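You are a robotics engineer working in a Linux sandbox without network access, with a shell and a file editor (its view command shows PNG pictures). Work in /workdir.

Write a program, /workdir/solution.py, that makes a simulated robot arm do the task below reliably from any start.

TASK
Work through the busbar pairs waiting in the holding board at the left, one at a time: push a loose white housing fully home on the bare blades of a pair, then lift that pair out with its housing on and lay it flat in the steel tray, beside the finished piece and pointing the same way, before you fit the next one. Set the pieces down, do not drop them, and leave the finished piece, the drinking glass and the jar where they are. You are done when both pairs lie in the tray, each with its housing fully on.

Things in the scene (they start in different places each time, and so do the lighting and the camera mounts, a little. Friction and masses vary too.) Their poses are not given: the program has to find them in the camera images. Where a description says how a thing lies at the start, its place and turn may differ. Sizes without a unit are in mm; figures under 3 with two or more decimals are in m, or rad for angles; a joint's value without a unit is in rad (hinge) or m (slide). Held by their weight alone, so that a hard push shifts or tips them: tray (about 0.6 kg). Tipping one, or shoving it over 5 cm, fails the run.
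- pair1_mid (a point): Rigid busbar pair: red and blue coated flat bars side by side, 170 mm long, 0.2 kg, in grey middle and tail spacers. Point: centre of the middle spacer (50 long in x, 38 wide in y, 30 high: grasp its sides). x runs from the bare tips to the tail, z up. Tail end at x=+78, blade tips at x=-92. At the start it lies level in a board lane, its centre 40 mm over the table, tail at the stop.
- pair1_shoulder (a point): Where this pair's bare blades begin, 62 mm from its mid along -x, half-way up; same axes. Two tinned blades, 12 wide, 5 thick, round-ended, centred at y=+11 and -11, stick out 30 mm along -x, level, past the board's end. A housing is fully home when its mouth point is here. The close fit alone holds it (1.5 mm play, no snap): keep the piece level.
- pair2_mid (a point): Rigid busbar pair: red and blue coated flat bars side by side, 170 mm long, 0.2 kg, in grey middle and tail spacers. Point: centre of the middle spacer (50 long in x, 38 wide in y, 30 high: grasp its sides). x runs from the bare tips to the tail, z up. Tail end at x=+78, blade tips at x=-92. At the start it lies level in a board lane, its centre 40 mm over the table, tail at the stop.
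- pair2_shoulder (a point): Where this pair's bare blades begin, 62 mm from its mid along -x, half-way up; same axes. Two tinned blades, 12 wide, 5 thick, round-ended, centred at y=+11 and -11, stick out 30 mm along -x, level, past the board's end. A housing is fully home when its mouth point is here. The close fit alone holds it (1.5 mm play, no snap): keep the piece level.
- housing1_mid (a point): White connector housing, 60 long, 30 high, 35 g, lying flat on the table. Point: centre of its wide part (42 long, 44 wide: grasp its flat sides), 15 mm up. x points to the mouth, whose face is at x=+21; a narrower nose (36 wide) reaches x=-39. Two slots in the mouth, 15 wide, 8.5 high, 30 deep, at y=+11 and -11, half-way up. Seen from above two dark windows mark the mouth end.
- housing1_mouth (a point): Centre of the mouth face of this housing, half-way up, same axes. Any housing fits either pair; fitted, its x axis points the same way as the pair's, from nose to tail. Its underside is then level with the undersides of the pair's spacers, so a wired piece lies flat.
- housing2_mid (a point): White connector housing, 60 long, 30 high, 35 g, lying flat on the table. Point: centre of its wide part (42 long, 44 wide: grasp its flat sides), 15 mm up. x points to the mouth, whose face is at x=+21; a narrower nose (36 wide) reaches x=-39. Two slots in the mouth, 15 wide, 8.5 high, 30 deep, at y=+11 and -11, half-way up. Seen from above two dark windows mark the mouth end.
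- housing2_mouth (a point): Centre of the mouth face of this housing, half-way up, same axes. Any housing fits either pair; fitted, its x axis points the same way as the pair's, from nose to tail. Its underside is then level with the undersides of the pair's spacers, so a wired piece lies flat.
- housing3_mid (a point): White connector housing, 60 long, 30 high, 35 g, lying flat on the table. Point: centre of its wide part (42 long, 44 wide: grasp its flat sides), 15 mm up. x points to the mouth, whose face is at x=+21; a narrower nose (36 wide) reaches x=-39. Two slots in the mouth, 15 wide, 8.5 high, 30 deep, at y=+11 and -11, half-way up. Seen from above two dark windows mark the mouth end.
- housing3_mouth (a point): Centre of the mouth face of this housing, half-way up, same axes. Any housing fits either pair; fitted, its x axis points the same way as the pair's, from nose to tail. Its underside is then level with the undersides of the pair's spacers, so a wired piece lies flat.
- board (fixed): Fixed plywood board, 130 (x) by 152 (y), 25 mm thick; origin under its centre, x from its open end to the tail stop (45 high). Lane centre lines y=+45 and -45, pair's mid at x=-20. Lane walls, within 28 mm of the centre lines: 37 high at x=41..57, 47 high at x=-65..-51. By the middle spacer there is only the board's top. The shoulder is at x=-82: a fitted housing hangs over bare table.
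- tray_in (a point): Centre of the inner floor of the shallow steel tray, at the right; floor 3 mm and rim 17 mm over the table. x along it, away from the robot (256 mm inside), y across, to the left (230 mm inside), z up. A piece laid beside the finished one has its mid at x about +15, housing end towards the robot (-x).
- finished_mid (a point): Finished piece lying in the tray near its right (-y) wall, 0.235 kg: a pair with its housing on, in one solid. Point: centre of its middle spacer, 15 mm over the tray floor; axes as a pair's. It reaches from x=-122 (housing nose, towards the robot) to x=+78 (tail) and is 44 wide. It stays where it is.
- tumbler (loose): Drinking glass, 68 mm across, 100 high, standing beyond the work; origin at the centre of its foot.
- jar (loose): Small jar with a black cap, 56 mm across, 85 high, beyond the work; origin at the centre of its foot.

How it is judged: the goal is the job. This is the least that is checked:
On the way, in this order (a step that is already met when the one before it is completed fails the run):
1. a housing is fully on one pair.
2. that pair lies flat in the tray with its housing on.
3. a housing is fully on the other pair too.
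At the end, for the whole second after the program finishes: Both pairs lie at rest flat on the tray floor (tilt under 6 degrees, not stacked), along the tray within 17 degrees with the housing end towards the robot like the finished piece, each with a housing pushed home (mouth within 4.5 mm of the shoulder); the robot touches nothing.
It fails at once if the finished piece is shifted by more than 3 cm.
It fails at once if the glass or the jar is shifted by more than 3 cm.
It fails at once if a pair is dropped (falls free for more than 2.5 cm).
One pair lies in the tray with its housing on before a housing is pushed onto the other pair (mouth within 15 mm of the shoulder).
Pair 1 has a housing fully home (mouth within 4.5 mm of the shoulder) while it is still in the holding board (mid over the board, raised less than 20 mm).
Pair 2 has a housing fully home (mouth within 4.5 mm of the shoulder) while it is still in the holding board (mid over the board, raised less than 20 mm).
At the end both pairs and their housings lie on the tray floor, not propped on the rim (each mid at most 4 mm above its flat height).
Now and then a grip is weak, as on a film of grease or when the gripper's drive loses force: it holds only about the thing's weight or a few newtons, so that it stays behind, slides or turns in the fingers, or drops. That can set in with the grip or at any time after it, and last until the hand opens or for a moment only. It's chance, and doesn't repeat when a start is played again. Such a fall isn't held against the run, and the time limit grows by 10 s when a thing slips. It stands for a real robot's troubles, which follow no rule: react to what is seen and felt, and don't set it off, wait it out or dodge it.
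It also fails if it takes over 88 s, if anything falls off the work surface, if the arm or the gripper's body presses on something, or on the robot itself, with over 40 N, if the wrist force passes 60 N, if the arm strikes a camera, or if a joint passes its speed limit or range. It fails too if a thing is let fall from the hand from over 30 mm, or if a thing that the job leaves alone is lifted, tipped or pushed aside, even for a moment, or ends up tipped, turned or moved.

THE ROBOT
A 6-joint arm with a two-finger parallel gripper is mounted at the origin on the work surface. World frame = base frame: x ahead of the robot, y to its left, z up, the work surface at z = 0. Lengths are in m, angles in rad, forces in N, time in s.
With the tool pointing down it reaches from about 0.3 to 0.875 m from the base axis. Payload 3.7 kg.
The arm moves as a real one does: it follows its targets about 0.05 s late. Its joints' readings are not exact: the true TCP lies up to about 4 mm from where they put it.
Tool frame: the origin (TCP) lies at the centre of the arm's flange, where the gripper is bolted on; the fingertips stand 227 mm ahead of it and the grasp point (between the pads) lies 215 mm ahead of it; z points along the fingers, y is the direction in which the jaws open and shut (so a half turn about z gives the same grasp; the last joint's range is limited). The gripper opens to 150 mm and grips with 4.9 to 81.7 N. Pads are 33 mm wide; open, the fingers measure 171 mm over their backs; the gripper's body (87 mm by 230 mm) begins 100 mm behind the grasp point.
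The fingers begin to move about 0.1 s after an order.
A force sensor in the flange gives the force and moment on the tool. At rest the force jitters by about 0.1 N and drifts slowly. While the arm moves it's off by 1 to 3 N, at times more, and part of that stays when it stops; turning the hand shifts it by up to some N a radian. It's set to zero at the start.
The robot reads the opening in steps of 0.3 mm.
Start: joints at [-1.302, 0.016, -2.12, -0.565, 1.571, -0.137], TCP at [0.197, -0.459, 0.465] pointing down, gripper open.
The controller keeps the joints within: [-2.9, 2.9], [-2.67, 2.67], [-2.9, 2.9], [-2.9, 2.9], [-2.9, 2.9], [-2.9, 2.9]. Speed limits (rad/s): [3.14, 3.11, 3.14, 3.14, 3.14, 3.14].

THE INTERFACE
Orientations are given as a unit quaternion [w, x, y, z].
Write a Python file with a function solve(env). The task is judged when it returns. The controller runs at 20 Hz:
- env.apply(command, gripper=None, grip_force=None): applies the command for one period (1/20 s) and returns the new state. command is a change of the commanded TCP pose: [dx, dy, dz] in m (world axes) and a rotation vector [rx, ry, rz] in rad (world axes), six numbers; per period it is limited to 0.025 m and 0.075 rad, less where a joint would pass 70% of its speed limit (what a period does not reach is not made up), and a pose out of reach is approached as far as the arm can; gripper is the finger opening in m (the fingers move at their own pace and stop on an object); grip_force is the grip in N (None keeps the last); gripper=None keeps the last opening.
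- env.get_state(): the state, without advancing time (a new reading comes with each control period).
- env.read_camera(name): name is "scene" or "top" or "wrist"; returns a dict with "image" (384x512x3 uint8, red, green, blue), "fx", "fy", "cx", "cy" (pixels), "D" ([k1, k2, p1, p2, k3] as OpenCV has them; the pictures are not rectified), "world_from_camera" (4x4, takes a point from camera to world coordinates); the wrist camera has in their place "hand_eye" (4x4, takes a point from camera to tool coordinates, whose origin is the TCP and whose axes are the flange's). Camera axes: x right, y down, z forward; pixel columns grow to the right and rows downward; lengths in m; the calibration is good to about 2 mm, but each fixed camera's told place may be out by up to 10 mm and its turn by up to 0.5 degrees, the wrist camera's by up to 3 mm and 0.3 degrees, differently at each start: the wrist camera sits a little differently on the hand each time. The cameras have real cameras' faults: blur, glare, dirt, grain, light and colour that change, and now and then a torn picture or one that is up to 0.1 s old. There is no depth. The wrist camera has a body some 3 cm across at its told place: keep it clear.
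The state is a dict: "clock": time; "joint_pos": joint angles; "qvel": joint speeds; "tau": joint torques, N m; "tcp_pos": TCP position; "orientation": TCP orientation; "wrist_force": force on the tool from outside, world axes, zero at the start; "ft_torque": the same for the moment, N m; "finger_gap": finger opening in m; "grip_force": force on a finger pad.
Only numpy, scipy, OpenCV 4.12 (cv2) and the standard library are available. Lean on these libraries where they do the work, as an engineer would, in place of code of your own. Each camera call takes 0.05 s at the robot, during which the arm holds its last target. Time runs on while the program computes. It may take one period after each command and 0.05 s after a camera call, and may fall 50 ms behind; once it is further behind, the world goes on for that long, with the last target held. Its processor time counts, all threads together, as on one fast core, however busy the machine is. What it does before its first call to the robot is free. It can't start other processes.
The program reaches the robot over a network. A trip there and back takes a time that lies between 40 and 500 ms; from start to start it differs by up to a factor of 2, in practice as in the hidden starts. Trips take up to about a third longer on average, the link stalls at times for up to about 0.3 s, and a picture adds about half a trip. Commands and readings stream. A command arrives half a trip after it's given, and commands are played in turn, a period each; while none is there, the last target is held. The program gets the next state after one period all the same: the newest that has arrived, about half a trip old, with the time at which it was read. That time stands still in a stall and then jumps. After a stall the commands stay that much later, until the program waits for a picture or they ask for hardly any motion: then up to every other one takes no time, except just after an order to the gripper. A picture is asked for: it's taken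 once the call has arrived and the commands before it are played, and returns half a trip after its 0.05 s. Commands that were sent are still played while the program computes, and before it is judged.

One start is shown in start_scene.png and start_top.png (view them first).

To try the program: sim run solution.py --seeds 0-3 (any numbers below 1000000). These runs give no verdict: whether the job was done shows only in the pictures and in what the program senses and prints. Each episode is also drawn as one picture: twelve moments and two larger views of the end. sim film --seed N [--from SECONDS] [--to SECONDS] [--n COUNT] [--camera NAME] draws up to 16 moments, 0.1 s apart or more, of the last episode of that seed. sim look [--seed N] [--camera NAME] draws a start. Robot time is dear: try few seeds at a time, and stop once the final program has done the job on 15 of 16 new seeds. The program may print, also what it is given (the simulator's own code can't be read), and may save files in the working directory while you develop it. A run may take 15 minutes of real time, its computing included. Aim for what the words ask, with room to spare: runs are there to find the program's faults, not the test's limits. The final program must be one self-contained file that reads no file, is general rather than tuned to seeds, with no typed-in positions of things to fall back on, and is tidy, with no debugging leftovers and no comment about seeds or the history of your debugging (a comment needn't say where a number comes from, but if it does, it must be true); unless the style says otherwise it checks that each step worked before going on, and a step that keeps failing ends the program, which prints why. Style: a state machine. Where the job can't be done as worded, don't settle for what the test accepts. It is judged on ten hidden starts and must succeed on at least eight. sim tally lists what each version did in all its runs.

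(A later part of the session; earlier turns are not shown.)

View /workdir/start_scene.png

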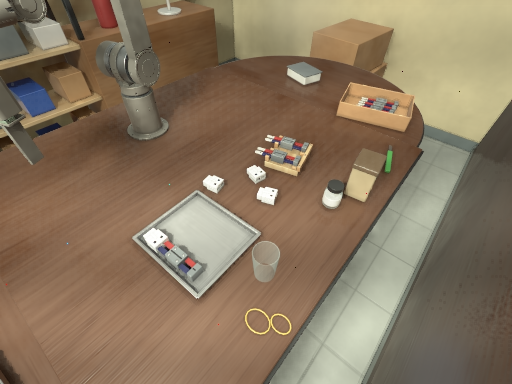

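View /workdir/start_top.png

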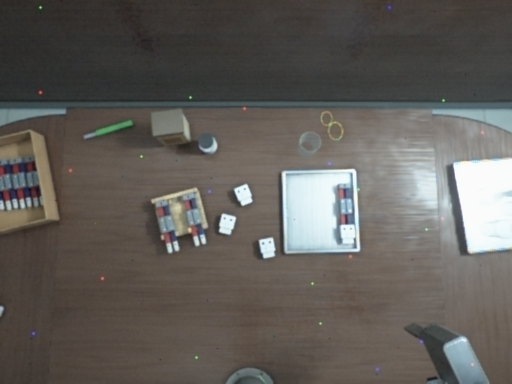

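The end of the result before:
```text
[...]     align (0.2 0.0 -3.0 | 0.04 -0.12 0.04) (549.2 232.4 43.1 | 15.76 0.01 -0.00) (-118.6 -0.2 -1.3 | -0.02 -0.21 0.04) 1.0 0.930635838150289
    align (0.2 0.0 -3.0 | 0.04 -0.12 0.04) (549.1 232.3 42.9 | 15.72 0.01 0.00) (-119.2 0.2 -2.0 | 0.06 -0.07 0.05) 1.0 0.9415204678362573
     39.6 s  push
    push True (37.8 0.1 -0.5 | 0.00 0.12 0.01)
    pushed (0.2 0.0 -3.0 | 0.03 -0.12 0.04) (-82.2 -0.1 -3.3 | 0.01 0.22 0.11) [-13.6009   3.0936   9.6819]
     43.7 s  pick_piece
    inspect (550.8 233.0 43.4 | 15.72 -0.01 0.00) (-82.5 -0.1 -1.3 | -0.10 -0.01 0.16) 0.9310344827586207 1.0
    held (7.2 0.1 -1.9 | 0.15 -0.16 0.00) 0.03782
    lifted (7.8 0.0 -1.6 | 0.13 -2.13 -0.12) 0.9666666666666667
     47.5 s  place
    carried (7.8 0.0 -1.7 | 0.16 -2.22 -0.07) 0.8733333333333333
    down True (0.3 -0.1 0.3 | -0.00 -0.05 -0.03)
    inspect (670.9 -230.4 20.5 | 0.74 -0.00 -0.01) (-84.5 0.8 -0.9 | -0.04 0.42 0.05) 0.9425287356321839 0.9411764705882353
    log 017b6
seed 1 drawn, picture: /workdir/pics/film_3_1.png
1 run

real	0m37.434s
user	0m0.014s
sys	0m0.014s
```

View /workdir/pics/film_3_1.png

```bash
cd /workdir; cat > an.py <<'E'
import sys,pickle,importlib,os
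from dev import *
import dev
np.set_printoptions(precision=2,suppress=True,linewidth=200)
def load(t): return pickle.load(open(f'd/{t}.pkl','rb'))
def view(d):
    K=d['K'];return View(dict(image=d['image'],fx=K[0,0],fy=K[1,1],cx=K[0,2],cy=K[1,2],D=d['D']),d['camera'],d['hand'],d['gap'])
def draw(v,fits,k=1):
    I=v.image[...,::-1].copy();I=cv2.resize(I,None,fx=k,fy=k,interpolation=cv2.INTER_CUBIC)
    for m,T in fits:
        r=v._find_edges(m,T,2)
        if r is None: continue
        for p,f,w in zip(v.project(transform(T,r[0])),r[1],r[3]):
            cv2.circle(I,tuple(((p+.5)*k).astype(int)),int(k>1.4),(0,255,0) if np.linalg.norm(p-f)<.8 and w>.15 else (255,0,255),-1)
    return I
def sheet(t,idx=None,k=1,cols=4,marks=True):
    L=load(t);ims=[]
    for i,d in enumerate(L['views']):
        if idx and i not in idx: continue
        I=draw(view(d),[(getattr(dev,f[1]),f[3]) for f in L['fits'] if f[0]==i and f[1]!='?' and marks],k);cv2.putText(I,f"{i} t={d['clock']:.1f}",(5,I.shape[0]-10),0,.7,(0,255,255),2);ims.append(I)
    while len(ims)%cols: ims.append(ims[0]*0)
    cv2.imwrite('m.png',np.vstack([np.hstack(ims[i:i+cols]) for i in range(0,len(ims),cols)]))
def trace(t,a,b):
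    for s,g,tr,gr in load(t)['steps']:
        if a<=s['clock']<=b:
            H=rigid(s['tcp_pos'],Rotation.from_quat(s['orientation'],scalar_first=True))@TOOL_FROM_HAND
            e=difference(g,H);R=level(g)[:3,:3]
            print('%.2f'%s['clock'],g[:3,3]*1e3,'err',e[:3]@R*1e3,e[3:]@R/DEG,'trim',tr[:3]@R*1e3,'F',s['wrist_force']@R,'M',s['ft_torque']@R,'%.1f %.1f'%(s['finger_gap']*1e3,s['grip_force']),gr or '')
E
python3 -c "
from an import *
sheet('017b6',range(1,17));trace('017b6',10.8,19.0);trace('017b6',21,29)" | cut -c1-190 > tr.txt; head -c 29000 tr.txt
```

View /workdir/m.png

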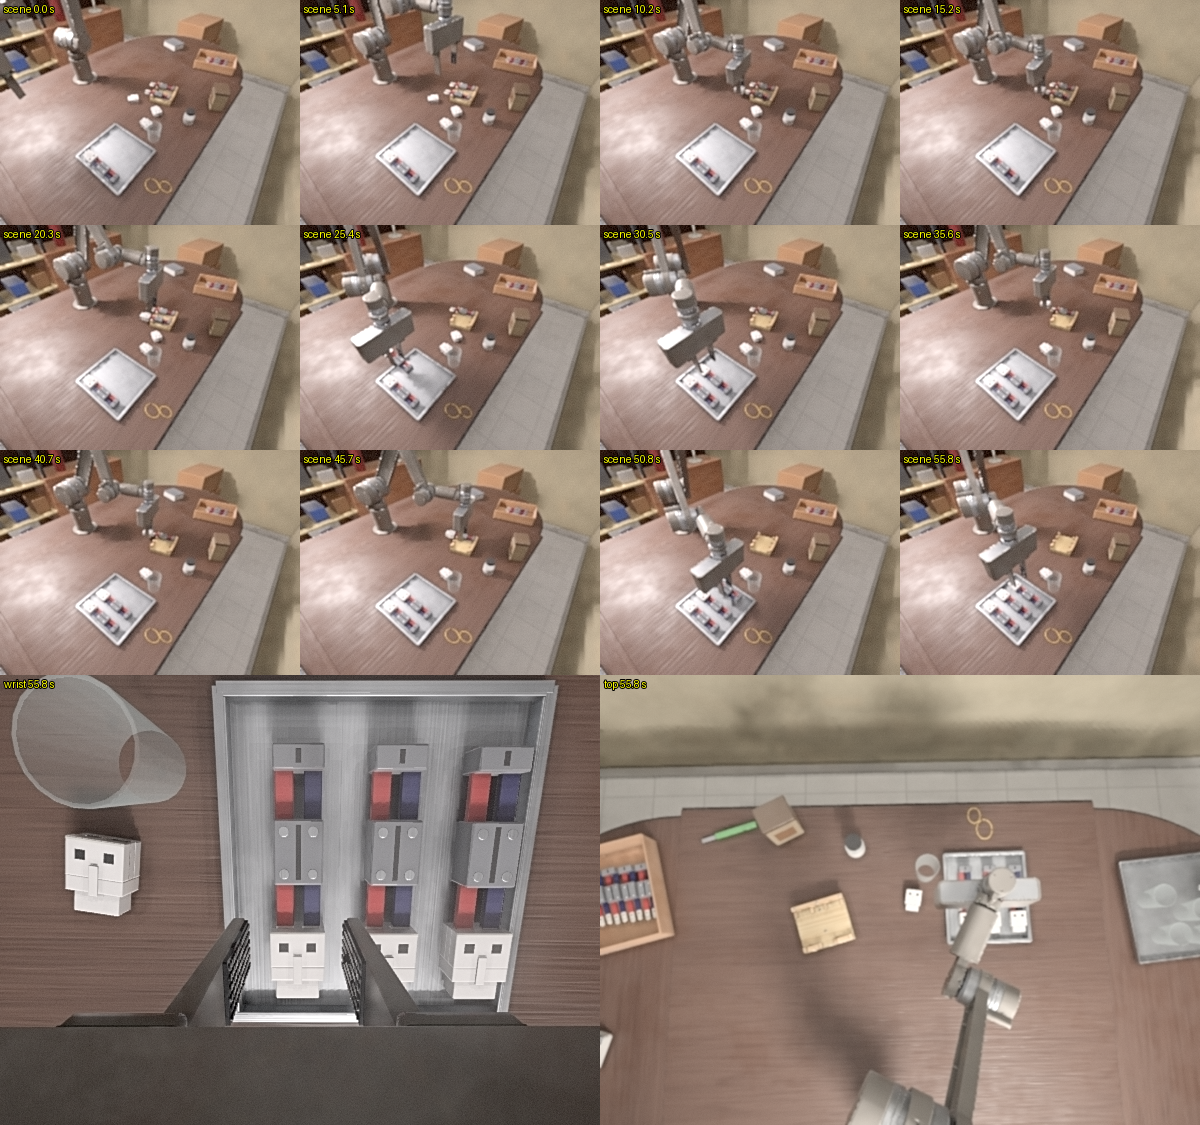

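```text
10.84 [453.42 113.71  45.  ] err [-0.91 -0.11 -1.29] [ 0.04  0.17 -0.05] trim [-0.93  0.54 -1.51] F [ 3.97  6.14 -0.15] M [ 0.06 -0.06  0.12] 43.9 20.0 
10.89 [453.42 113.71  45.  ] err [-0.89 -0.1  -1.28] [ 0.04  0.16 -0.05] trim [-0.93  0.54 -1.51] F [ 4.12  6.29 -0.13] M [ 0.05 -0.06  0.12] 43.9 20.0 
10.94 [453.42 113.71  45.  ] err [-0.9 -0.1 -1.3] [ 0.04  0.16 -0.05] trim [-0.22  0.61 -0.48] F [ 4.06  6.21 -0.01] M [ 0.05 -0.04  0.12] 43.9 20.0 
10.99 [453.42 113.71  45.  ] err [-0.89 -0.08 -1.29] [ 0.04  0.16 -0.04] trim [-0.22  0.61 -0.48] F [ 4.25  5.94 -0.57] M [ 0.04 -0.05  0.12] 43.9 20.0 
11.04 [453.42 113.71  45.  ] err [-0.69  0.04 -0.88] [ 0.03  0.11 -0.01] trim [-0.22  0.61 -0.48] F [ 3.87  6.3  -0.36] M [ 0.05 -0.04  0.12] 43.9 20.0 
11.09 [453.42 113.71  45.  ] err [-0.48  0.15 -0.46] [0.02 0.06 0.01] trim [-0.22  0.61 -0.48] F [ 3.79  6.37 -0.35] M [ 0.06 -0.04  0.13] 43.9 20.0 
11.14 [453.42 113.71  45.  ] err [-0.4  0.2 -0.3] [0.02 0.04 0.02] trim [-0.22  0.61 -0.48] F [ 4.01  6.38 -0.86] M [ 0.05 -0.03  0.12] 43.9 20.0 
11.19 [453.42 113.71  45.  ] err [-0.38  0.26 -0.24] [0.02 0.04 0.03] trim [-0.22  0.61 -0.48] F [ 3.9   6.42 -0.52] M [ 0.04 -0.03  0.12] 43.9 20.0 
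11.38 [455.09 113.61  45.07] err [-1.61  0.89 -0.05] [ 0.01 -0.01  0.11] trim [-0.22  0.61 -0.48] F [ 4.11  6.11 -0.52] M [ 0.05 -0.05  0.11] 43.9 20.0 
11.43 [458.44 113.43  45.21] err [-4.59  1.94 -0.11] [ 0.01 -0.02  0.24] trim [-0.22  0.61 -0.48] F [ 2.98  6.1  -0.81] M [0.05 0.01 0.1 ] 43.9 20.0 
11.48 [460.11 113.34  45.28] err [-5.15  2.29 -0.11] [ 0.01 -0.    0.3 ] trim [-0.22  0.61 -0.48] F [ 2.79  6.15 -0.68] M [0.07 0.05 0.11] 43.9 20.0 
11.53 [460.11 113.34  45.28] err [-2.41  1.72  0.31] [ 0.01 -0.02  0.26] trim [-0.22  0.61 -0.48] F [ 3.07  5.63 -0.77] M [ 0.07 -0.03  0.11] 43.9 20.0 
11.58 [460.11 113.34  45.28] err [0.9  0.92 1.26] [-0.02 -0.19  0.18] trim [-0.22  0.61 -0.48] F [ 4.41  6.56 -0.42] M [ 0.03 -0.13  0.13] 43.9 20.0 
11.63 [460.11 113.34  45.28] err [2.33 0.55 1.79] [-0.04 -0.31  0.16] trim [-0.22  0.61 -0.48] F [ 3.64  6.26 -0.21] M [ 0.04 -0.12  0.12] 43.9 20.0 
11.68 [460.11 113.34  45.28] err [2.07 0.53 1.61] [-0.04 -0.27  0.15] trim [-0.22  0.61 -0.48] F [ 2.76  5.94 -0.89] M [ 0.05 -0.04  0.11] 43.9 20.0 
11.73 [460.11 113.34  45.28] err [1.54 0.57 1.29] [-0.03 -0.21  0.13] trim [-0.22  0.61 -0.48] F [ 3.29  6.19 -1.2 ] M [ 0.05 -0.02  0.12] 43.9 20.0 
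11.78 [460.11 113.34  45.28] err [1.06 0.59 0.96] [-0.01 -0.15  0.12] trim [-1.45  0.16 -1.51] F [ 3.21  6.35 -1.23] M [ 0.06 -0.03  0.11] 43.9 20.0 
11.83 [460.11 113.34  45.28] err [0.7  0.53 0.68] [-0.01 -0.1   0.1 ] trim [-1.45  0.16 -1.51] F [3.26 6.15 0.03] M [ 0.08 -0.05  0.11] 43.9 20.0 
11.88 [460.11 113.34  45.28] err [-0.13  0.24 -0.03] [0.01 0.01 0.02] trim [-1.45  0.16 -1.51] F [ 3.46  6.35 -0.5 ] M [ 0.03 -0.03  0.11] 43.9 20.0 
11.93 [460.11 113.34  45.28] err [-0.89  0.06 -0.67] [ 0.03  0.12 -0.02] trim [-1.45  0.16 -1.51] F [ 3.64  5.87 -0.41] M [ 0.05 -0.03  0.11] 43.9 20.0 
11.98 [460.11 113.34  45.28] err [-1.12  0.02 -0.89] [ 0.04  0.15 -0.03] trim [-0.74  0.11 -0.97] F [ 3.79  5.87 -0.5 ] M [ 0.04 -0.03  0.11] 43.9 20.0 
12.03 [460.11 113.34  45.28] err [-1.12 -0.01 -0.9 ] [ 0.04  0.15 -0.03] trim [-0.74  0.11 -0.97] F [ 3.92  5.95 -0.24] M [ 0.06 -0.05  0.11] 43.9 20.0 
12.08 [460.11 113.34  45.28] err [-1.13  0.01 -0.9 ] [ 0.04  0.15 -0.03] trim [-0.74  0.11 -0.97] F [ 3.82  5.84 -0.35] M [ 0.04 -0.05  0.11] 43.9 20.0 
12.13 [460.11 113.34  45.28] err [-1.12  0.01 -0.9 ] [ 0.04  0.15 -0.03] trim [-0.74  0.11 -0.97] F [ 3.62  6.01 -0.33] M [ 0.05 -0.04  0.12] 43.9 20.0 
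12.18 [460.11 113.34  45.28] err [-1.12  0.   -0.89] [ 0.04  0.15 -0.03] trim [ 0.16  0.1  -0.26] F [ 3.76  5.97 -0.39] M [ 0.05 -0.05  0.11] 43.9 20.0 
12.23 [460.11 113.34  45.28] err [-1.09 -0.   -0.89] [ 0.04  0.15 -0.04] trim [ 0.16  0.1  -0.26] F [ 3.39  6.32 -0.33] M [ 0.05 -0.02  0.11] 43.9 20.0 
12.28 [460.11 113.34  45.28] err [-0.67 -0.11 -0.7 ] [ 0.02  0.11 -0.04] trim [ 0.16  0.1  -0.26] F [ 3.58  6.14 -0.05] M [ 0.05 -0.05  0.12] 43.9 20.0 
12.33 [460.11 113.34  45.28] err [-0.26 -0.22 -0.51] [ 0.01  0.07 -0.04] trim [ 0.16  0.1  -0.26] F [3.69 5.65 0.14] M [ 0.04 -0.06  0.12] 43.9 20.0 
12.38 [460.11 113.34  45.28] err [-0.1  -0.25 -0.44] [ 0.    0.05 -0.04] trim [0.36 0.27 0.15] F [ 3.41  5.87 -0.18] M [ 0.05 -0.05  0.11] 43.9 20.0 
12.43 [460.11 113.34  45.28] err [-0.08 -0.27 -0.39] [ 0.    0.05 -0.04] trim [0.36 0.27 0.15] F [ 3.06  5.73 -0.01] M [ 0.05 -0.04  0.11] 43.9 20.0 
12.48 [460.11 113.34  45.28] err [ 0.07 -0.29 -0.1 ] [-0.01  0.01 -0.04] trim [0.36 0.27 0.15] F [3.21 6.31 0.27] M [ 0.04 -0.06  0.12] 43.9 20.0 
12.53 [460.11 113.34  45.28] err [ 0.21 -0.29  0.18] [-0.01 -0.02 -0.03] trim [0.36 0.27 0.15] F [3.27 6.35 0.36] M [ 0.05 -0.06  0.12] 43.9 20.0 
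12.58 [460.11 113.34  45.28] err [ 0.27 -0.26  0.34] [-0.02 -0.04 -0.03] trim [0.36 0.27 0.15] F [3.48 6.64 0.17] M [ 0.05 -0.05  0.12] 43.9 20.0 
12.63 [460.11 113.34  45.28] err [ 0.3  -0.21  0.4 ] [-0.02 -0.05 -0.02] trim [0.36 0.27 0.15] F [3.26 6.68 0.66] M [ 0.05 -0.04  0.12] 43.9 20.0 
12.82 [460.1  113.36  45.28] err [ 0.38 -0.05  0.52] [-0.02 -0.06  0.01] trim [0.36 0.27 0.15] F [3.03 6.88 0.34] M [ 0.05 -0.04  0.12] 43.9 20.0 
12.88 [460.06 113.42  45.28] err [ 0.5  -0.09  0.6 ] [-0.03 -0.08  0.01] trim [0.36 0.27 0.15] F [3.35 6.8  0.25] M [ 0.04 -0.05  0.12] 43.9 20.0 
12.93 [460.05 113.45  45.28] err [ 0.61 -0.09  0.67] [-0.03 -0.1   0.02] trim [0.36 0.27 0.15] F [3.39 6.5  0.24] M [ 0.04 -0.04  0.13] 43.9 20.0 
12.97 [460.05 113.45  45.28] err [ 0.65 -0.03  0.71] [-0.03 -0.1   0.02] trim [0.36 0.27 0.15] F [3.47 6.46 0.09] M [ 0.05 -0.04  0.12] 43.9 20.0 
13.03 [460.05 113.45  45.28] err [0.67 0.03 0.73] [-0.03 -0.11  0.03] trim [0.36 0.27 0.15] F [3.18 6.54 0.34] M [ 0.05 -0.04  0.12] 43.9 20.0 
13.07 [460.05 113.45  45.28] err [0.69 0.05 0.75] [-0.03 -0.11  0.04] trim [0.36 0.27 0.15] F [3.28 6.7  0.32] M [ 0.05 -0.04  0.11] 43.9 20.0 
13.12 [460.05 113.45  45.28] err [0.7  0.06 0.76] [-0.03 -0.12  0.04] trim [0.36 0.27 0.15] F [3.47 6.51 0.33] M [ 0.05 -0.05  0.13] 43.9 20.0 
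13.18 [460.05 113.45  45.28] err [0.7  0.05 0.76] [-0.04 -0.11  0.04] trim [0.36 0.27 0.15] F [3.24 6.39 0.11] M [ 0.05 -0.05  0.11] 43.9 20.0 
13.22 [460.05 113.45  45.28] err [0.72 0.05 0.77] [-0.03 -0.12  0.04] trim [-0.2   0.24 -0.46] F [3.19 6.41 0.1 ] M [ 0.05 -0.05  0.11] 43.9 20.0 
13.28 [460.05 113.45  45.28] err [0.71 0.05 0.77] [-0.04 -0.12  0.04] trim [-0.2   0.24 -0.46] F [3.11 6.42 0.19] M [ 0.05 -0.06  0.13] 43.9 20.0 
13.32 [460.05 113.45  45.28] err [0.72 0.04 0.77] [-0.04 -0.12  0.03] trim [-0.2   0.24 -0.46] F [3.44 6.46 0.12] M [ 0.05 -0.04  0.12] 43.9 20.0 
13.38 [460.05 113.45  45.28] err [0.71 0.06 0.77] [-0.04 -0.12  0.03] trim [-0.2   0.24 -0.46] F [3.34 6.55 0.3 ] M [ 0.05 -0.05  0.12] 43.9 20.0 
13.43 [460.05 113.45  45.28] err [0.72 0.05 0.78] [-0.04 -0.12  0.03] trim [-0.77  0.19 -1.07] F [3.44 6.41 0.1 ] M [ 0.06 -0.04  0.11] 43.9 20.0 
13.47 [460.05 113.45  45.28] err [0.72 0.04 0.78] [-0.04 -0.12  0.03] trim [-0.77  0.19 -1.07] F [3.2  6.46 0.3 ] M [ 0.04 -0.05  0.12] 43.9 20.0 
13.53 [460.05 113.45  45.28] err [0.68 0.06 0.7 ] [-0.03 -0.11  0.03] trim [-0.77  0.19 -1.07] F [ 3.47  6.38 -0.05] M [ 0.06 -0.04  0.12] 43.9 20.0 
13.57 [460.05 113.45  45.28] err [0.57 0.08 0.57] [-0.03 -0.09  0.03] trim [-0.77  0.19 -1.07] F [3.25 6.29 0.04] M [ 0.06 -0.05  0.11] 43.9 20.0 
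13.62 [460.05 113.45  45.28] err [0.43 0.09 0.44] [-0.03 -0.07  0.03] trim [-1.23  0.13 -1.53] F [ 3.63  6.28 -0.12] M [ 0.06 -0.03  0.12] 43.9 20.0 
13.68 [460.05 113.45  45.28] err [0.28 0.13 0.3 ] [-0.02 -0.05  0.03] trim [-1.23  0.13 -1.53] F [3.59 6.3  0.13] M [ 0.06 -0.06  0.12] 43.9 20.0 
13.72 [460.05 113.45  45.28] err [-0.07  0.1  -0.06] [-0.01  0.    0.01] trim [-1.23  0.13 -1.53] F [ 3.44  6.77 -0.66] M [ 0.05 -0.03  0.13] 43.9 20.0 
13.78 [460.05 113.45  45.28] err [-0.37  0.08 -0.37] [ 0.01  0.05 -0.  ] trim [-1.23  0.13 -1.53] F [ 3.97  6.62 -0.89] M [ 0.05 -0.03  0.12] 43.9 20.0 
13.82 [460.05 113.45  45.28] err [-0.51  0.05 -0.52] [ 0.01  0.07 -0.01] trim [-0.93  0.06 -1.24] F [ 4.09  6.68 -1.09] M [ 0.04 -0.04  0.13] 43.9 20.0 
13.88 [460.05 113.45  45.28] err [-0.54  0.01 -0.57] [ 0.02  0.07 -0.02] trim [-0.93  0.06 -1.24] F [ 4.01  6.63 -0.77] M [ 0.05 -0.03  0.12] 43.9 20.0 
13.93 [460.05 113.45  45.28] err [-0.54 -0.04 -0.57] [ 0.02  0.07 -0.02] trim [-0.93  0.06 -1.24] F [ 3.86  6.92 -1.06] M [ 0.06 -0.04  0.13] 43.9 20.0 
13.97 [460.05 113.45  45.28] err [-0.53 -0.08 -0.56] [ 0.02  0.07 -0.03] trim [-0.93  0.06 -1.24] F [ 4.07  6.6  -0.75] M [ 0.06 -0.05  0.12] 43.9 20.0 
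14.03 [460.05 113.45  45.28] err [-0.6  -0.1  -0.62] [ 0.03  0.09 -0.04] trim [-0.93  0.06 -1.24] F [ 3.91  6.58 -0.99] M [ 0.05 -0.03  0.14] 43.9 20.0 
14.07 [460.05 113.45  45.28] err [-0.66 -0.11 -0.67] [ 0.03  0.1  -0.04] trim [-0.93  0.06 -1.24] F [ 3.9   7.03 -0.61] M [ 0.06 -0.04  0.13] 43.9 20.0 
14.26 [460.03 113.41  45.28] err [-0.71 -0.11 -0.73] [ 0.04  0.12 -0.04] trim [-0.93  0.06 -1.24] F [ 3.84  6.67 -0.59] M [ 0.06 -0.04  0.13] 43.9 20.0 
14.31 [459.98 113.33  45.28] err [-0.67 -0.04 -0.75] [ 0.04  0.12 -0.03] trim [-0.93  0.06 -1.24] F [ 3.97  6.95 -0.54] M [ 0.05 -0.04  0.13] 43.9 20.0 
14.36 [459.96 113.29  45.28] err [-0.64 -0.05 -0.75] [ 0.04  0.12 -0.03] trim [-0.93  0.06 -1.24] F [ 3.61  6.94 -0.55] M [ 0.06 -0.04  0.13] 43.9 20.0 
14.41 [459.96 113.29  45.28] err [-0.63 -0.11 -0.74] [ 0.04  0.12 -0.04] trim [-0.93  0.06 -1.24] F [ 3.62  7.03 -0.73] M [ 0.05 -0.04  0.13] 43.9 20.0 
14.46 [459.96 113.29  45.28] err [-0.63 -0.17 -0.74] [ 0.04  0.12 -0.05] trim [-0.93  0.06 -1.24] F [ 3.6   7.01 -0.99] M [ 0.06 -0.02  0.13] 43.9 20.0 
14.51 [459.96 113.29  45.28] err [-0.64 -0.19 -0.76] [ 0.04  0.12 -0.05] trim [-0.93  0.06 -1.24] F [ 3.77  7.07 -0.82] M [ 0.06 -0.04  0.12] 43.9 20.0 
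14.56 [459.96 113.29  45.28] err [-0.64 -0.18 -0.75] [ 0.04  0.12 -0.05] trim [-0.93  0.06 -1.24] F [ 3.64  7.03 -0.76] M [ 0.06 -0.04  0.13] 43.9 20.0 
14.61 [459.96 113.29  45.28] err [-0.64 -0.18 -0.75] [ 0.04  0.12 -0.05] trim [-0.93  0.06 -1.24] F [ 3.42  7.   -0.67] M [ 0.06 -0.03  0.12] 43.9 20.0 
14.66 [459.96 113.29  45.28] err [-0.65 -0.19 -0.76] [ 0.04  0.12 -0.05] trim [-0.42  0.2  -0.64] F [ 3.57  7.   -0.91] M [ 0.05 -0.03  0.12] 43.9 20.0 
14.71 [459.96 113.29  45.28] err [-0.64 -0.18 -0.75] [ 0.04  0.12 -0.05] trim [-0.42  0.2  -0.64] F [ 3.64  6.92 -0.86] M [ 0.05 -0.03  0.12] 43.9 20.0 
14.76 [459.96 113.29  45.28] err [-0.63 -0.19 -0.72] [ 0.04  0.12 -0.05] trim [-0.42  0.2  -0.64] F [ 3.65  7.19 -0.89] M [ 0.06 -0.03  0.13] 43.9 20.0 
14.81 [459.96 113.29  45.28] err [-0.6  -0.19 -0.68] [ 0.04  0.11 -0.05] trim [-0.42  0.2  -0.64] F [ 3.6   6.82 -0.96] M [ 0.06 -0.03  0.12] 43.9 20.0 
14.86 [459.96 113.29  45.28] err [-0.59 -0.19 -0.66] [ 0.04  0.11 -0.05] trim [ 0.06  0.35 -0.09] F [ 3.62  6.99 -0.84] M [ 0.06 -0.04  0.13] 43.9 20.0 
14.91 [459.96 113.29  45.28] err [-0.58 -0.19 -0.61] [ 0.04  0.1  -0.05] trim [ 0.06  0.35 -0.09] F [ 3.27  7.15 -0.82] M [ 0.06 -0.03  0.12] 43.9 20.0 
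14.96 [459.96 113.29  45.28] err [-0.43 -0.17 -0.34] [ 0.03  0.07 -0.04] trim [ 0.06  0.35 -0.09] F [ 3.29  6.82 -0.76] M [ 0.06 -0.03  0.13] 43.9 20.0 
15.01 [459.96 113.29  45.28] err [-0.33 -0.12 -0.12] [ 0.03  0.04 -0.03] trim [ 0.06  0.35 -0.09] F [ 3.32  6.2  -0.56] M [ 0.04 -0.04  0.12] 43.9 20.0 
15.06 [459.96 113.29  45.28] err [-0.26 -0.09  0.  ] [ 0.02  0.03 -0.03] trim [0.33 0.45 0.01] F [ 3.47  6.53 -0.9 ] M [ 0.05 -0.02  0.11] 43.9 20.0 
15.11 [459.96 113.29  45.28] err [-0.14 -0.06  0.12] [ 0.01  0.   -0.02] trim [0.33 0.45 0.01] F [ 3.1   5.77 -0.51] M [ 0.05 -0.03  0.1 ] 43.9 20.0 
15.16 [459.96 113.29  45.28] err [0.08 0.01 0.29] [-0.01 -0.04  0.  ] trim [0.33 0.45 0.01] F [ 3.06  6.24 -0.5 ] M [ 0.06 -0.03  0.12] 43.9 20.0 
15.21 [459.96 113.29  45.28] err [0.29 0.11 0.41] [-0.02 -0.07  0.02] trim [0.33 0.45 0.01] F [ 3.1   6.11 -0.79] M [ 0.05 -0.03  0.11] 43.9 20.0 
15.26 [459.96 113.29  45.28] err [0.37 0.16 0.45] [-0.03 -0.08  0.03] trim [ 0.1   0.36 -0.32] F [ 3.46  6.3  -1.12] M [ 0.05 -0.03  0.1 ] 43.9 20.0 
15.31 [459.96 113.29  45.28] err [0.42 0.18 0.48] [-0.03 -0.08  0.04] trim [ 0.1   0.36 -0.32] F [ 3.34  6.44 -1.03] M [ 0.06 -0.02  0.12] 43.9 20.0 
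15.36 [459.96 113.29  45.28] err [0.45 0.17 0.5 ] [-0.03 -0.09  0.04] trim [ 0.1   0.36 -0.32] F [ 3.32  6.25 -0.97] M [ 0.05 -0.03  0.12] 43.9 20.0 
15.41 [459.96 113.29  45.28] err [0.48 0.17 0.51] [-0.03 -0.09  0.04] trim [ 0.1   0.36 -0.32] F [ 3.33  6.22 -0.96] M [ 0.07 -0.03  0.11] 43.9 20.0 
15.46 [459.96 113.29  45.28] err [0.5  0.17 0.52] [-0.03 -0.09  0.04] trim [ 0.1   0.36 -0.32] F [ 3.33  6.1  -0.79] M [ 0.06 -0.03  0.12] 43.9 20.0 
15.51 [459.96 113.29  45.28] err [0.52 0.16 0.53] [-0.03 -0.09  0.04] trim [ 0.1   0.36 -0.32] F [ 3.33  6.32 -0.85] M [ 0.05 -0.03  0.12] 43.9 20.0 
15.69 [459.99 113.3   45.28] err [0.52 0.16 0.54] [-0.03 -0.09  0.04] trim [ 0.1   0.36 -0.32] F [ 3.41  6.11 -1.04] M [ 0.06 -0.02  0.11] 43.9 20.0 
15.74 [460.04 113.32  45.28] err [0.48 0.15 0.54] [-0.03 -0.1   0.03] trim [ 0.1   0.36 -0.32] F [ 3.18  6.33 -1.01] M [ 0.05 -0.02  0.12] 43.9 20.0 
15.79 [460.06 113.33  45.28] err [0.49 0.13 0.56] [-0.03 -0.1   0.04] trim [ 0.1   0.36 -0.32] F [ 3.26  6.18 -1.06] M [ 0.05 -0.02  0.11] 43.9 20.0 
15.84 [460.06 113.33  45.28] err [0.58 0.12 0.6 ] [-0.03 -0.11  0.04] trim [ 0.1   0.36 -0.32] F [ 2.99  6.14 -1.15] M [ 0.06 -0.01  0.12] 43.9 20.0 
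15.89 [460.06 113.33  45.28] err [0.66 0.1  0.63] [-0.04 -0.12  0.04] trim [ 0.1   0.36 -0.32] F [ 2.85  6.35 -1.29] M [ 0.06 -0.02  0.12] 43.9 20.0 
15.94 [460.06 113.33  45.28] err [0.68 0.1  0.64] [-0.04 -0.12  0.05] trim [ 0.1   0.36 -0.32] F [ 2.96  6.34 -1.  ] M [ 0.06 -0.02  0.12] 43.9 20.0 
15.99 [460.06 113.33  45.28] err [0.68 0.11 0.64] [-0.04 -0.12  0.05] trim [ 0.1   0.36 -0.32] F [ 2.9   6.27 -1.1 ] M [ 0.05 -0.02  0.12] 43.9 20.0 
16.04 [460.38 113.42  45.28] err [0.35 0.1  0.65] [-0.04 -0.12  0.04] trim [ 0.1   0.35 -0.41] F [ 2.73  6.47 -1.21] M [ 0.05 -0.02  0.11] 43.9 20.0 
16.09 [461.03 113.6   45.28] err [-0.29  0.1   0.65] [-0.04 -0.12  0.05] trim [ 0.1   0.33 -0.49] F [ 2.41  6.31 -1.3 ] M [0.06 0.01 0.12] 43.9 20.0 
16.14 [461.99 113.87  45.28] err [-0.9   0.02  0.77] [-0.04 -0.15  0.04] trim [ 0.1   0.32 -0.58] F [ 2.61  6.17 -1.06] M [ 0.06 -0.02  0.11] 43.9 20.0 
16.19 [462.95 114.14  45.28] err [-1.29 -0.03  0.67] [-0.04 -0.13  0.05] trim [ 0.1   0.32 -0.68] F [ 2.47  6.38 -0.79] M [ 0.05 -0.    0.12] 43.9 20.0 
16.24 [463.91 114.41  45.28] err [-1.4  -0.04  0.49] [-0.03 -0.09  0.06] trim [ 0.1   0.32 -0.77] F [ 2.81  6.95 -0.36] M [ 0.06 -0.02  0.12] 43.9 20.0 
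16.29 [464.88 114.68  45.28] err [-1.29 -0.06  0.34] [-0.03 -0.07  0.04] trim [ 0.1   0.32 -0.84] F [ 3.18  6.86 -0.34] M [ 0.06 -0.03  0.12] 43.9 20.0 
16.34 [465.84 114.95  45.28] err [-1.18 -0.07  0.21] [-0.02 -0.05  0.03] trim [ 0.1   0.33 -0.88] F [ 3.09  6.22 -0.34] M [ 0.05 -0.05  0.12] 43.9 20.0 
16.39 [466.8  115.22  45.28] err [-1.2  -0.05  0.06] [-0.02 -0.02  0.02] trim [ 0.1   0.34 -0.91] F [ 2.97  6.28 -0.56] M [ 0.06 -0.03  0.11] 43.9 20.0 
16.44 [467.76 115.5   45.28] err [-1.29 -0.04 -0.05] [-0.02 -0.    0.02] trim [ 0.1   0.35 -0.92] F [ 2.94  6.41 -0.2 ] M [ 0.05 -0.04  0.12] 43.9 20.0 
16.49 [468.73 115.77  45.28] err [-1.37 -0.01 -0.15] [-0.01  0.02  0.01] trim [ 0.1   0.35 -0.91] F [ 2.79  6.54 -0.4 ] M [ 0.05 -0.04  0.12] 43.9 20.0 
16.54 [469.69 116.04  45.28] err [-1.43  0.01 -0.21] [-0.01  0.03  0.  ] trim [ 0.1   0.35 -0.89] F [ 2.72  6.75 -0.12] M [ 0.05 -0.04  0.12] 43.9 20.0 
16.59 [470.65 116.31  45.28] err [-1.48  0.02 -0.23] [-0.01  0.04 -0.  ] trim [ 0.1   0.35 -0.86] F [ 2.94  6.73 -0.19] M [ 0.06 -0.04  0.13] 43.9 20.0 
16.64 [471.61 116.58  45.28] err [-1.5   0.01 -0.22] [-0.01  0.04 -0.  ] trim [ 0.1   0.35 -0.83] F [3.17 6.79 0.01] M [ 0.05 -0.04  0.13] 43.9 20.0 
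16.69 [472.58 116.85  45.28] err [-1.52  0.   -0.2 ] [-0.01  0.04 -0.01] trim [ 0.1   0.34 -0.8 ] F [2.83 6.21 0.22] M [ 0.05 -0.04  0.11] 43.9 20.0 
16.74 [473.54 117.12  45.28] err [-1.53 -0.   -0.17] [-0.01  0.03 -0.01] trim [ 0.1   0.34 -0.78] F [2.91 6.78 0.13] M [ 0.05 -0.04  0.12] 43.9 20.0 
16.79 [474.5  117.39  45.28] err [-1.54  0.01 -0.15] [-0.    0.03 -0.01] trim [ 0.1   0.34 -0.76] F [ 2.78  6.14 -0.38] M [ 0.06 -0.03  0.1 ] 43.9 20.0 
16.84 [475.46 117.67  45.28] err [-1.54  0.04 -0.12] [ 0.    0.03 -0.01] trim [ 0.1   0.34 -0.73] F [ 3.06  6.63 -0.48] M [ 0.05 -0.04  0.12] 43.9 20.0 
16.89 [476.43 117.94  45.28] err [-1.55  0.04 -0.12] [ 0.01  0.02 -0.01] trim [ 0.1   0.33 -0.72] F [ 3.25  6.32 -0.47] M [ 0.04 -0.04  0.12] 43.9 20.0 
16.94 [477.39 118.21  45.28] err [-1.55  0.06 -0.09] [ 0.01  0.02 -0.01] trim [ 0.1   0.33 -0.7 ] F [ 2.97  6.5  -0.08] M [ 0.05 -0.03  0.12] 43.9 20.0 
16.99 [478.35 118.48  45.28] err [-1.56  0.06 -0.09] [ 0.01  0.02 -0.01] trim [ 0.1   0.32 -0.69] F [ 2.51  6.27 -0.11] M [ 0.04 -0.03  0.12] 43.9 20.0 
17.04 [479.31 118.75  45.28] err [-1.56  0.06 -0.07] [ 0.01  0.01 -0.01] trim [ 0.1   0.31 -0.68] F [ 2.78  6.21 -0.13] M [ 0.05 -0.05  0.12] 43.9 20.0 
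17.09 [480.28 119.02  45.28] err [-1.56  0.06 -0.06] [ 0.01  0.01 -0.01] trim [ 0.1   0.3  -0.67] F [ 2.91  6.31 -0.52] M [ 0.06 -0.03  0.12] 43.9 20.0 
17.14 [481.24 119.29  45.28] err [-1.56  0.05 -0.06] [ 0.01  0.01 -0.  ] trim [ 0.1   0.29 -0.66] F [ 2.87  6.96 -0.24] M [ 0.06 -0.04  0.12] 43.9 20.0 
17.19 [482.2  119.56  45.28] err [-1.55  0.05 -0.04] [ 0.01  0.01 -0.  ] trim [ 0.1   0.29 -0.65] F [ 3.36  7.49 -0.75] M [ 0.05 -0.03  0.14] 43.9 20.0 
17.24 [483.16 119.84  45.28] err [-1.57  0.05 -0.04] [ 0.01  0.01 -0.  ] trim [ 0.1   0.28 -0.65] F [ 3.13  6.84 -0.62] M [ 0.05 -0.03  0.12] 43.9 20.0 
17.29 [484.13 120.11  45.28] err [-1.56  0.05 -0.03] [ 0.01  0.   -0.  ] trim [ 0.1   0.27 -0.64] F [ 2.97  6.14 -0.26] M [ 0.06 -0.04  0.12] 43.9 20.0 
17.34 [485.09 120.38  45.28] err [-1.56  0.05 -0.03] [ 0.01  0.   -0.  ] trim [ 0.1   0.26 -0.64] F [ 3.1   6.1  -1.57] M [ 0.06 -0.03  0.11] 43.9 20.0 
17.39 [486.05 120.65  45.28] err [-1.56  0.05 -0.02] [ 0.01  0.   -0.  ] trim [ 0.1   0.26 -0.63] F [ 3.29  5.99 -0.92] M [ 0.05 -0.04  0.12] 43.9 20.0 
17.44 [487.01 120.92  45.28] err [-1.55  0.05 -0.01] [ 0.01  0.   -0.  ] trim [ 0.1   0.25 -0.63] F [ 3.15  6.4  -0.41] M [ 0.06 -0.03  0.11] 43.9 20.0 
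17.49 [487.98 121.19  45.28] err [-1.56  0.04 -0.02] [ 0.01  0.   -0.  ] trim [ 0.1   0.24 -0.63] F [ 3.44  6.22 -0.32] M [ 0.06 -0.04  0.12] 43.9 20.0 
17.54 [488.94 121.46  45.28] err [-1.56  0.05 -0.02] [ 0.01  0.   -0.  ] trim [ 0.1   0.23 -0.63] F [ 3.01  6.71 -0.28] M [ 0.05 -0.04  0.12] 43.9 20.0 
17.59 [489.9  121.73  45.28] err [-1.55  0.05 -0.01] [ 0.01  0.   -0.  ] trim [ 0.1   0.23 -0.63] F [ 3.44  6.76 -0.36] M [ 0.05 -0.04  0.12] 43.9 20.0 
17.64 [490.86 122.01  45.28] err [-1.55  0.05 -0.  ] [ 0.01 -0.    0.  ] trim [ 0.1   0.22 -0.62] F [ 2.91  6.76 -0.67] M [ 0.06 -0.03  0.13] 43.9 20.0 
17.69 [491.83 122.28  45.28] err [-1.56  0.05 -0.01] [ 0.01  0.   -0.  ] trim [ 0.1   0.21 -0.62] F [ 3.26  6.92 -0.99] M [ 0.06 -0.02  0.12] 43.9 20.0 
17.74 [492.79 122.55  45.28] err [-1.55  0.03 -0.  ] [ 0.01 -0.   -0.  ] trim [ 0.1   0.2  -0.62] F [ 3.33  7.54 -0.6 ] M [ 0.06 -0.03  0.13] 43.9 20.0 
17.79 [493.75 122.82  45.28] err [-1.55  0.04  0.  ] [ 0.01 -0.    0.  ] trim [ 0.1   0.2  -0.62] F [ 3.49  7.21 -0.12] M [ 0.06 -0.05  0.14] 43.9 20.0 
17.84 [494.71 123.09  45.28] err [-1.55  0.04  0.  ] [ 0.01 -0.   -0.  ] trim [ 0.1   0.19 -0.62] F [3.59 7.25 0.16] M [ 0.06 -0.05  0.14] 43.9 20.0 
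17.89 [495.68 123.36  45.28] err [-1.54  0.03  0.  ] [ 0.01 -0.   -0.  ] trim [ 0.1   0.19 -0.62] F [3.59 7.02 0.1 ] M [ 0.05 -0.04  0.13] 43.9 20.0 
17.94 [496.64 123.63  45.28] err [-1.61  0.04 -0.04] [0.01 0.01 0.  ] trim [ 0.1   0.18 -0.62] F [2.11 6.75 0.34] M [0.06 0.22 0.13] 43.9 20.0 
17.99 [497.6  123.91  45.28] err [-1.73  0.06 -0.11] [ 0.01  0.02 -0.  ] trim [ 0.1   0.18 -0.62] F [1.56 6.71 0.16] M [0.05 0.22 0.12] 43.9 20.0 
18.04 [498.56 124.18  45.28] err [-2.2   0.02 -0.38] [-0.    0.09  0.  ] trim [ 0.1   0.17 -0.6 ] F [-6.09  7.45  4.59] M [0.21 2.22 0.14] 43.9 20.0 
18.09 [498.56 124.18  45.28] err [-2.14 -0.02 -0.84] [-0.03  0.21  0.  ] trim [ 0.1   0.17 -0.6 ] F [-11.7    6.79  10.46] M [0.19 3.48 0.14] 43.9 20.0 
18.14 [498.56 124.18  45.28] err [-2.25 -0.03 -1.4 ] [-0.04  0.34  0.  ] trim [ 0.1   0.17 -0.6 ] F [-8.28  5.23  1.52] M [-0.1   2.77  0.12] 43.9 20.0 
18.19 [498.56 124.18  45.28] err [-2.26 -0.04 -1.63] [-0.04  0.38 -0.  ] trim [ 0.1   0.17 -0.6 ] F [-12.39   5.71  10.11] M [0.07 3.57 0.14] 43.9 20.0 
18.24 [498.56 124.18  45.28] err [-2.27 -0.04 -1.64] [-0.04  0.38 -0.  ] trim [ 0.1   0.17 -0.6 ] F [-12.35   5.8    9.97] M [0.06 3.55 0.13] 43.9 20.0 
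18.43 [498.2  124.08  45.28] err [-1.89 -0.04 -1.64] [-0.04  0.38 -0.  ] trim [ 0.1   0.17 -0.6 ] F [-12.55   5.68   9.79] M [0.06 3.55 0.13] 43.9 20.0 
18.48 [497.48 123.88  45.28] err [-1.14 -0.04 -1.64] [-0.04  0.38 -0.  ] trim [ 0.1   0.17 -0.6 ] F [-12.41   5.72   9.91] M [0.06 3.56 0.13] 43.9 20.0 
18.53 [497.12 123.77  45.28] err [-0.79 -0.03 -1.64] [-0.04  0.37 -0.  ] trim [ 0.1   0.17 -0.6 ] F [-8.85  5.34  9.28] M [-0.04  2.74  0.12] 43.9 20.0 
18.58 [497.12 123.77  45.28] err [-0.85 -0.02 -1.57] [-0.04  0.34 -0.  ] trim [ 0.1   0.17 -0.6 ] F [-3.31  4.6   2.73] M [-0.2   1.51  0.09] 43.9 20.0 {'gripper': 0.064, 'grip_force': None}
18.63 [497.12 123.77  45.28] err [-0.93  0.02 -1.52] [-0.04  0.31 -0.  ] trim [ 0.1   0.17 -0.6 ] F [-0.57  5.52  0.29] M [-0.06  0.92  0.1 ] 43.9 20.0 
18.68 [497.12 123.77  45.28] err [-0.94  0.04 -1.52] [-0.04  0.3  -0.  ] trim [ 0.1   0.17 -0.6 ] F [-0.67  5.45  0.03] M [-0.05  0.95  0.11] 43.9 20.0 
18.73 [497.12 123.77  45.28] err [-0.44  0.21 -1.17] [-0.    0.21 -0.  ] trim [ 0.1   0.17 -0.6 ] F [ 2.97  5.34 -0.24] M [ 0.06 -0.03  0.1 ] 46.7 0.0 
18.78 [497.12 123.77  45.28] err [ 0.02  0.21 -0.84] [-0.    0.12 -0.  ] trim [ 0.1   0.17 -0.6 ] F [ 3.06  6.04 -0.29] M [ 0.06 -0.03  0.11] 53.7 0.0 
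18.83 [497.12 123.77  45.28] err [ 0.09  0.2  -0.78] [-0.    0.11 -0.  ] trim [ 0.1   0.17 -0.6 ] F [ 3.27  6.04 -0.26] M [ 0.05 -0.04  0.11] 60.1 0.0 
18.88 [497.12 123.77  45.28] err [ 0.12  0.19 -0.77] [-0.   0.1 -0. ] trim [ 0.1   0.17 -0.6 ] F [ 3.49  5.67 -0.32] M [ 0.06 -0.03  0.1 ] 62.5 0.0 
18.93 [497.12 123.77  45.28] err [ 0.18  0.19 -0.68] [-0.    0.09  0.  ] trim [ 0.1   0.17 -0.6 ] F [ 3.32  5.52 -0.03] M [ 0.05 -0.03  0.1 ] 63.4 0.0 
18.98 [497.12 123.77  45.28] err [ 0.28  0.18 -0.52] [-0.01  0.07  0.01] trim [ 0.1   0.17 -0.6 ] F [ 3.43  5.56 -0.21] M [ 0.05 -0.03  0.1 ] 63.7 0.0 
21.02 [568.54 144.25  45.  ] err [-1.42  0.42 -0.28] [0.05 0.39 0.02] trim [ 0.1   0.17 -0.6 ] F [ 3.59  6.06 -1.24] M [ 0.05 -0.04  0.12] 64.0 0.0 
21.07 [568.54 144.25  45.  ] err [-2.07  0.52 -3.91] [0.07 0.52 0.02] trim [ 0.1   0.17 -0.6 ] F [ 2.98  5.7  -1.36] M [ 0.04 -0.03  0.11] 64.0 0.0 
21.12 [568.54 144.25  45.  ] err [-1.79  0.47 -3.92] [0.06 0.47 0.02] trim [ 0.1   0.17 -0.6 ] F [ 3.51  5.95 -0.12] M [ 0.06 -0.07  0.11] 64.0 0.0 
21.17 [568.54 144.25  45.  ] err [-1.13  0.39 -2.6 ] [0.04 0.31 0.02] trim [ 0.1   0.17 -0.6 ] F [ 3.98  5.8  -0.62] M [ 0.05 -0.04  0.11] 64.0 0.0 
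21.22 [568.54 144.25  45.  ] err [-0.42  0.28 -1.16] [0.01 0.15 0.02] trim [ 0.1   0.17 -0.6 ] F [ 3.59  5.92 -0.15] M [ 0.06 -0.05  0.12] 64.0 0.0 
21.27 [568.54 144.25  45.  ] err [ 0.09  0.21 -0.18] [-0.    0.04  0.02] trim [ 0.1   0.17 -0.6 ] F [ 3.67  6.99 -0.36] M [ 0.06 -0.04  0.13] 64.0 0.0 
21.32 [568.54 144.25  45.  ] err [0.36 0.17 0.3 ] [-0.01 -0.01  0.02] trim [ 0.1   0.17 -0.6 ] F [3.22 6.78 0.21] M [ 0.06 -0.04  0.12] 64.0 0.0 {'gripper': 0.0, 'grip_force': 50}
21.37 [568.54 144.25  45.  ] err [0.44 0.15 0.45] [-0.01 -0.03  0.02] trim [ 0.1   0.17 -0.6 ] F [ 3.53  6.77 -0.07] M [ 0.05 -0.03  0.12] 64.0 0.0 
21.42 [568.54 144.25  45.  ] err [0.47 0.15 0.48] [-0.01 -0.03  0.02] trim [ 0.1   0.17 -0.6 ] F [3.37 6.82 0.03] M [ 0.05 -0.03  0.12] 64.0 0.0 
21.47 [568.54 144.25  45.  ] err [0.48 0.16 0.48] [-0.01 -0.03  0.02] trim [ 0.1   0.17 -0.6 ] F [ 3.2   6.78 -0.15] M [ 0.05 -0.04  0.13] 61.0 0.0 
21.52 [568.54 144.25  45.  ] err [0.49 0.15 0.49] [-0.01 -0.04  0.02] trim [ 0.1   0.17 -0.6 ] F [ 3.17  6.88 -0.01] M [ 0.06 -0.04  0.13] 54.3 0.0 
21.57 [568.54 144.25  45.  ] err [0.5  0.14 0.5 ] [-0.01 -0.04  0.02] trim [ 0.1   0.17 -0.6 ] F [ 3.21  6.7  -0.02] M [ 0.05 -0.04  0.12] 46.4 0.0 
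21.62 [568.54 144.25  45.  ] err [0.52 0.13 0.52] [-0.02 -0.04  0.02] trim [ 0.1   0.17 -0.6 ] F [2.8  7.23 0.72] M [ 0.04  0.08 -0.  ] 37.8 22.7 
21.67 [568.54 144.25  45.  ] err [0.53 0.14 0.52] [-0.02 -0.04  0.02] trim [ 0.1   0.17 -0.6 ] F [2.18 6.71 0.4 ] M [-0.    0.17  0.11] 37.8 50.0 
21.72 [568.54 144.25  45.  ] err [0.53 0.13 0.53] [-0.01 -0.04  0.02] trim [ 0.1   0.17 -0.6 ] F [2.31 6.72 0.16] M [-0.    0.17  0.13] 37.8 50.0 
21.77 [568.54 144.25  45.  ] err [0.53 0.13 0.52] [-0.02 -0.04  0.02] trim [ 0.1   0.17 -0.6 ] F [2.29 6.78 0.39] M [-0.    0.17  0.13] 37.8 50.0 
21.82 [568.54 144.25  45.  ] err [0.52 0.14 0.52] [-0.01 -0.04  0.02] trim [ 0.1   0.17 -0.6 ] F [2.54 6.72 0.45] M [0.01 0.16 0.13] 37.8 50.0 
21.87 [568.54 144.25  45.  ] err [0.53 0.14 0.52] [-0.01 -0.04  0.02] trim [ 0.1   0.17 -0.6 ] F [2.19 6.58 0.45] M [0.   0.17 0.12] 37.8 50.0 
22.06 [568.51 144.25  45.99] err [ 0.55  0.15 -0.47] [-0.01 -0.04  0.02] trim [ 0.1   0.17 -0.6 ] F [1.51 6.9  0.28] M [0.03 0.33 0.12] 37.8 50.0 
22.11 [568.44 144.23  48.87] err [ 0.62  0.14 -3.27] [-0.01 -0.05  0.02] trim [ 0.1   0.17 -0.6 ] F [ 2.82  6.97 -3.33] M [0.08 0.06 0.11] 37.8 50.0 
22.16 [568.34 144.2   53.34] err [ 0.55  0.18 -7.08] [-0.01 -0.01  0.02] trim [ 0.1   0.17 -0.6 ] F [ 3.64  6.77 -3.5 ] M [ 0.05 -0.07  0.12] 37.8 50.0 
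22.21 [568.2  144.16  58.97] err [  0.23   0.23 -10.81] [0.   0.07 0.02] trim [ 0.1   0.17 -0.6 ] F [ 3.51  6.09 -3.99] M [ 0.04 -0.03  0.12] 37.8 50.0 
22.26 [568.05 144.11  65.2 ] err [ -0.06   0.25 -13.41] [0.01 0.15 0.01] trim [ 0.1   0.17 -0.6 ] F [ 4.3   6.36 -4.  ] M [ 0.06 -0.02  0.11] 37.8 50.0 
22.31 [567.9  144.07  71.41] err [ -0.03   0.22 -14.  ] [0.01 0.15 0.01] trim [ 0.1   0.17 -0.6 ] F [ 3.85  6.14 -4.36] M [ 0.06 -0.01  0.13] 37.8 50.0 
22.36 [567.77 144.03  76.98] err [  0.37   0.14 -12.67] [0.   0.06 0.  ] trim [ 0.1   0.17 -0.6 ] F [ 3.13  6.13 -3.23] M [ 0.05 -0.03  0.12] 37.8 50.0 
22.41 [567.66 144.01  81.37] err [ 0.89  0.05 -9.87] [-0.02 -0.06  0.  ] trim [ 0.1   0.17 -0.6 ] F [ 3.22  6.05 -3.  ] M [ 0.06 -0.03  0.11] 37.8 50.0 
22.46 [567.59 143.99  84.13] err [ 1.37 -0.02 -6.04] [-0.03 -0.18  0.  ] trim [ 0.1   0.17 -0.6 ] F [ 4.02  5.5  -2.32] M [ 0.05 -0.03  0.11] 37.8 50.0 
22.51 [567.57 143.98  85.  ] err [ 1.71 -0.08 -1.62] [-0.05 -0.27 -0.  ] trim [ 0.1   0.17 -0.6 ] F [ 3.09  5.89 -0.87] M [ 0.05 -0.04  0.12] 37.8 50.0 
22.56 [567.57 143.98  85.  ] err [ 1.92 -0.12  1.76] [-0.05 -0.34 -0.  ] trim [ 0.1   0.17 -0.6 ] F [ 3.76  6.39 -1.  ] M [ 0.06 -0.04  0.12] 37.8 50.0 
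22.61 [567.57 143.98  85.  ] err [ 1.93 -0.14  2.91] [-0.06 -0.34 -0.  ] trim [ 0.1   0.17 -0.6 ] F [ 3.56  7.14 -1.27] M [ 0.06 -0.05  0.12] 37.8 50.0 
22.66 [567.57 143.98  85.  ] err [ 1.62 -0.13  2.48] [-0.05 -0.27 -0.01] trim [ 0.1   0.17 -0.6 ] F [ 3.69  6.81 -1.96] M [ 0.06 -0.05  0.14] 37.8 50.0 
22.71 [567.57 143.98  85.  ] err [ 1.35 -0.11  1.75] [-0.03 -0.19 -0.01] trim [ 0.1   0.17 -0.6 ] F [ 3.87  6.77 -2.76] M [ 0.04 -0.03  0.14] 37.8 50.0 
22.76 [567.57 143.98  85.  ] err [ 1.11 -0.11  1.06] [-0.02 -0.12 -0.01] trim [ 0.1   0.17 -0.6 ] F [ 3.96  6.22 -2.33] M [ 0.05 -0.04  0.12] 37.8 50.0 
22.81 [567.57 143.98  85.  ] err [ 0.95 -0.11  0.57] [-0.02 -0.07 -0.01] trim [ 0.1   0.17 -0.6 ] F [ 4.11  6.56 -2.32] M [ 0.05 -0.04  0.12] 37.8 50.0 
22.86 [567.57 143.98  85.  ] err [ 0.84 -0.09  0.31] [-0.01 -0.05 -0.01] trim [ 0.1   0.17 -0.6 ] F [ 4.26  6.61 -1.95] M [ 0.05 -0.06  0.12] 37.8 50.0 
22.91 [567.57 143.98  85.  ] err [ 0.73 -0.09  0.16] [-0.01 -0.03 -0.01] trim [ 0.1   0.17 -0.6 ] F [ 4.23  6.64 -2.12] M [ 0.05 -0.05  0.12] 37.8 50.0 
23.09 [567.54 143.48  85.  ] err [0.7  0.43 0.01] [-0.01 -0.01  0.  ] trim [ 0.1   0.17 -0.6 ] F [ 3.93  7.09 -1.94] M [ 0.06 -0.05  0.14] 37.8 50.0 
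23.14 [567.44 141.98  85.  ] err [ 1.15  1.78 -0.02] [-0.01 -0.    0.05] trim [ 0.1   0.17 -0.6 ] F [ 4.09  7.21 -1.7 ] M [ 0.06 -0.08  0.12] 37.8 50.0 
23.19 [567.27 139.49  85.  ] err [ 1.74  3.77 -0.17] [-0.    0.02  0.13] trim [ 0.1   0.17 -0.6 ] F [ 4.55  7.6  -1.79] M [ 0.12 -0.08  0.14] 37.8 50.0 
23.24 [567.04 136.02  85.  ] err [ 2.2   5.95 -0.63] [0.01 0.09 0.23] trim [ 0.1   0.17 -0.6 ] F [ 4.38  7.25 -1.98] M [ 0.13 -0.09  0.11] 37.8 50.0 
23.29 [566.74 131.58  85.  ] err [ 2.44  8.03 -1.3 ] [0.02 0.19 0.31] trim [ 0.1   0.17 -0.6 ] F [ 4.02  7.31 -1.85] M [ 0.14 -0.07  0.13] 37.8 50.0 
23.34 [566.38 126.2   85.  ] err [ 2.9   9.9  -1.56] [0.03 0.21 0.38] trim [ 0.1   0.17 -0.6 ] F [ 2.76  7.65 -2.
```

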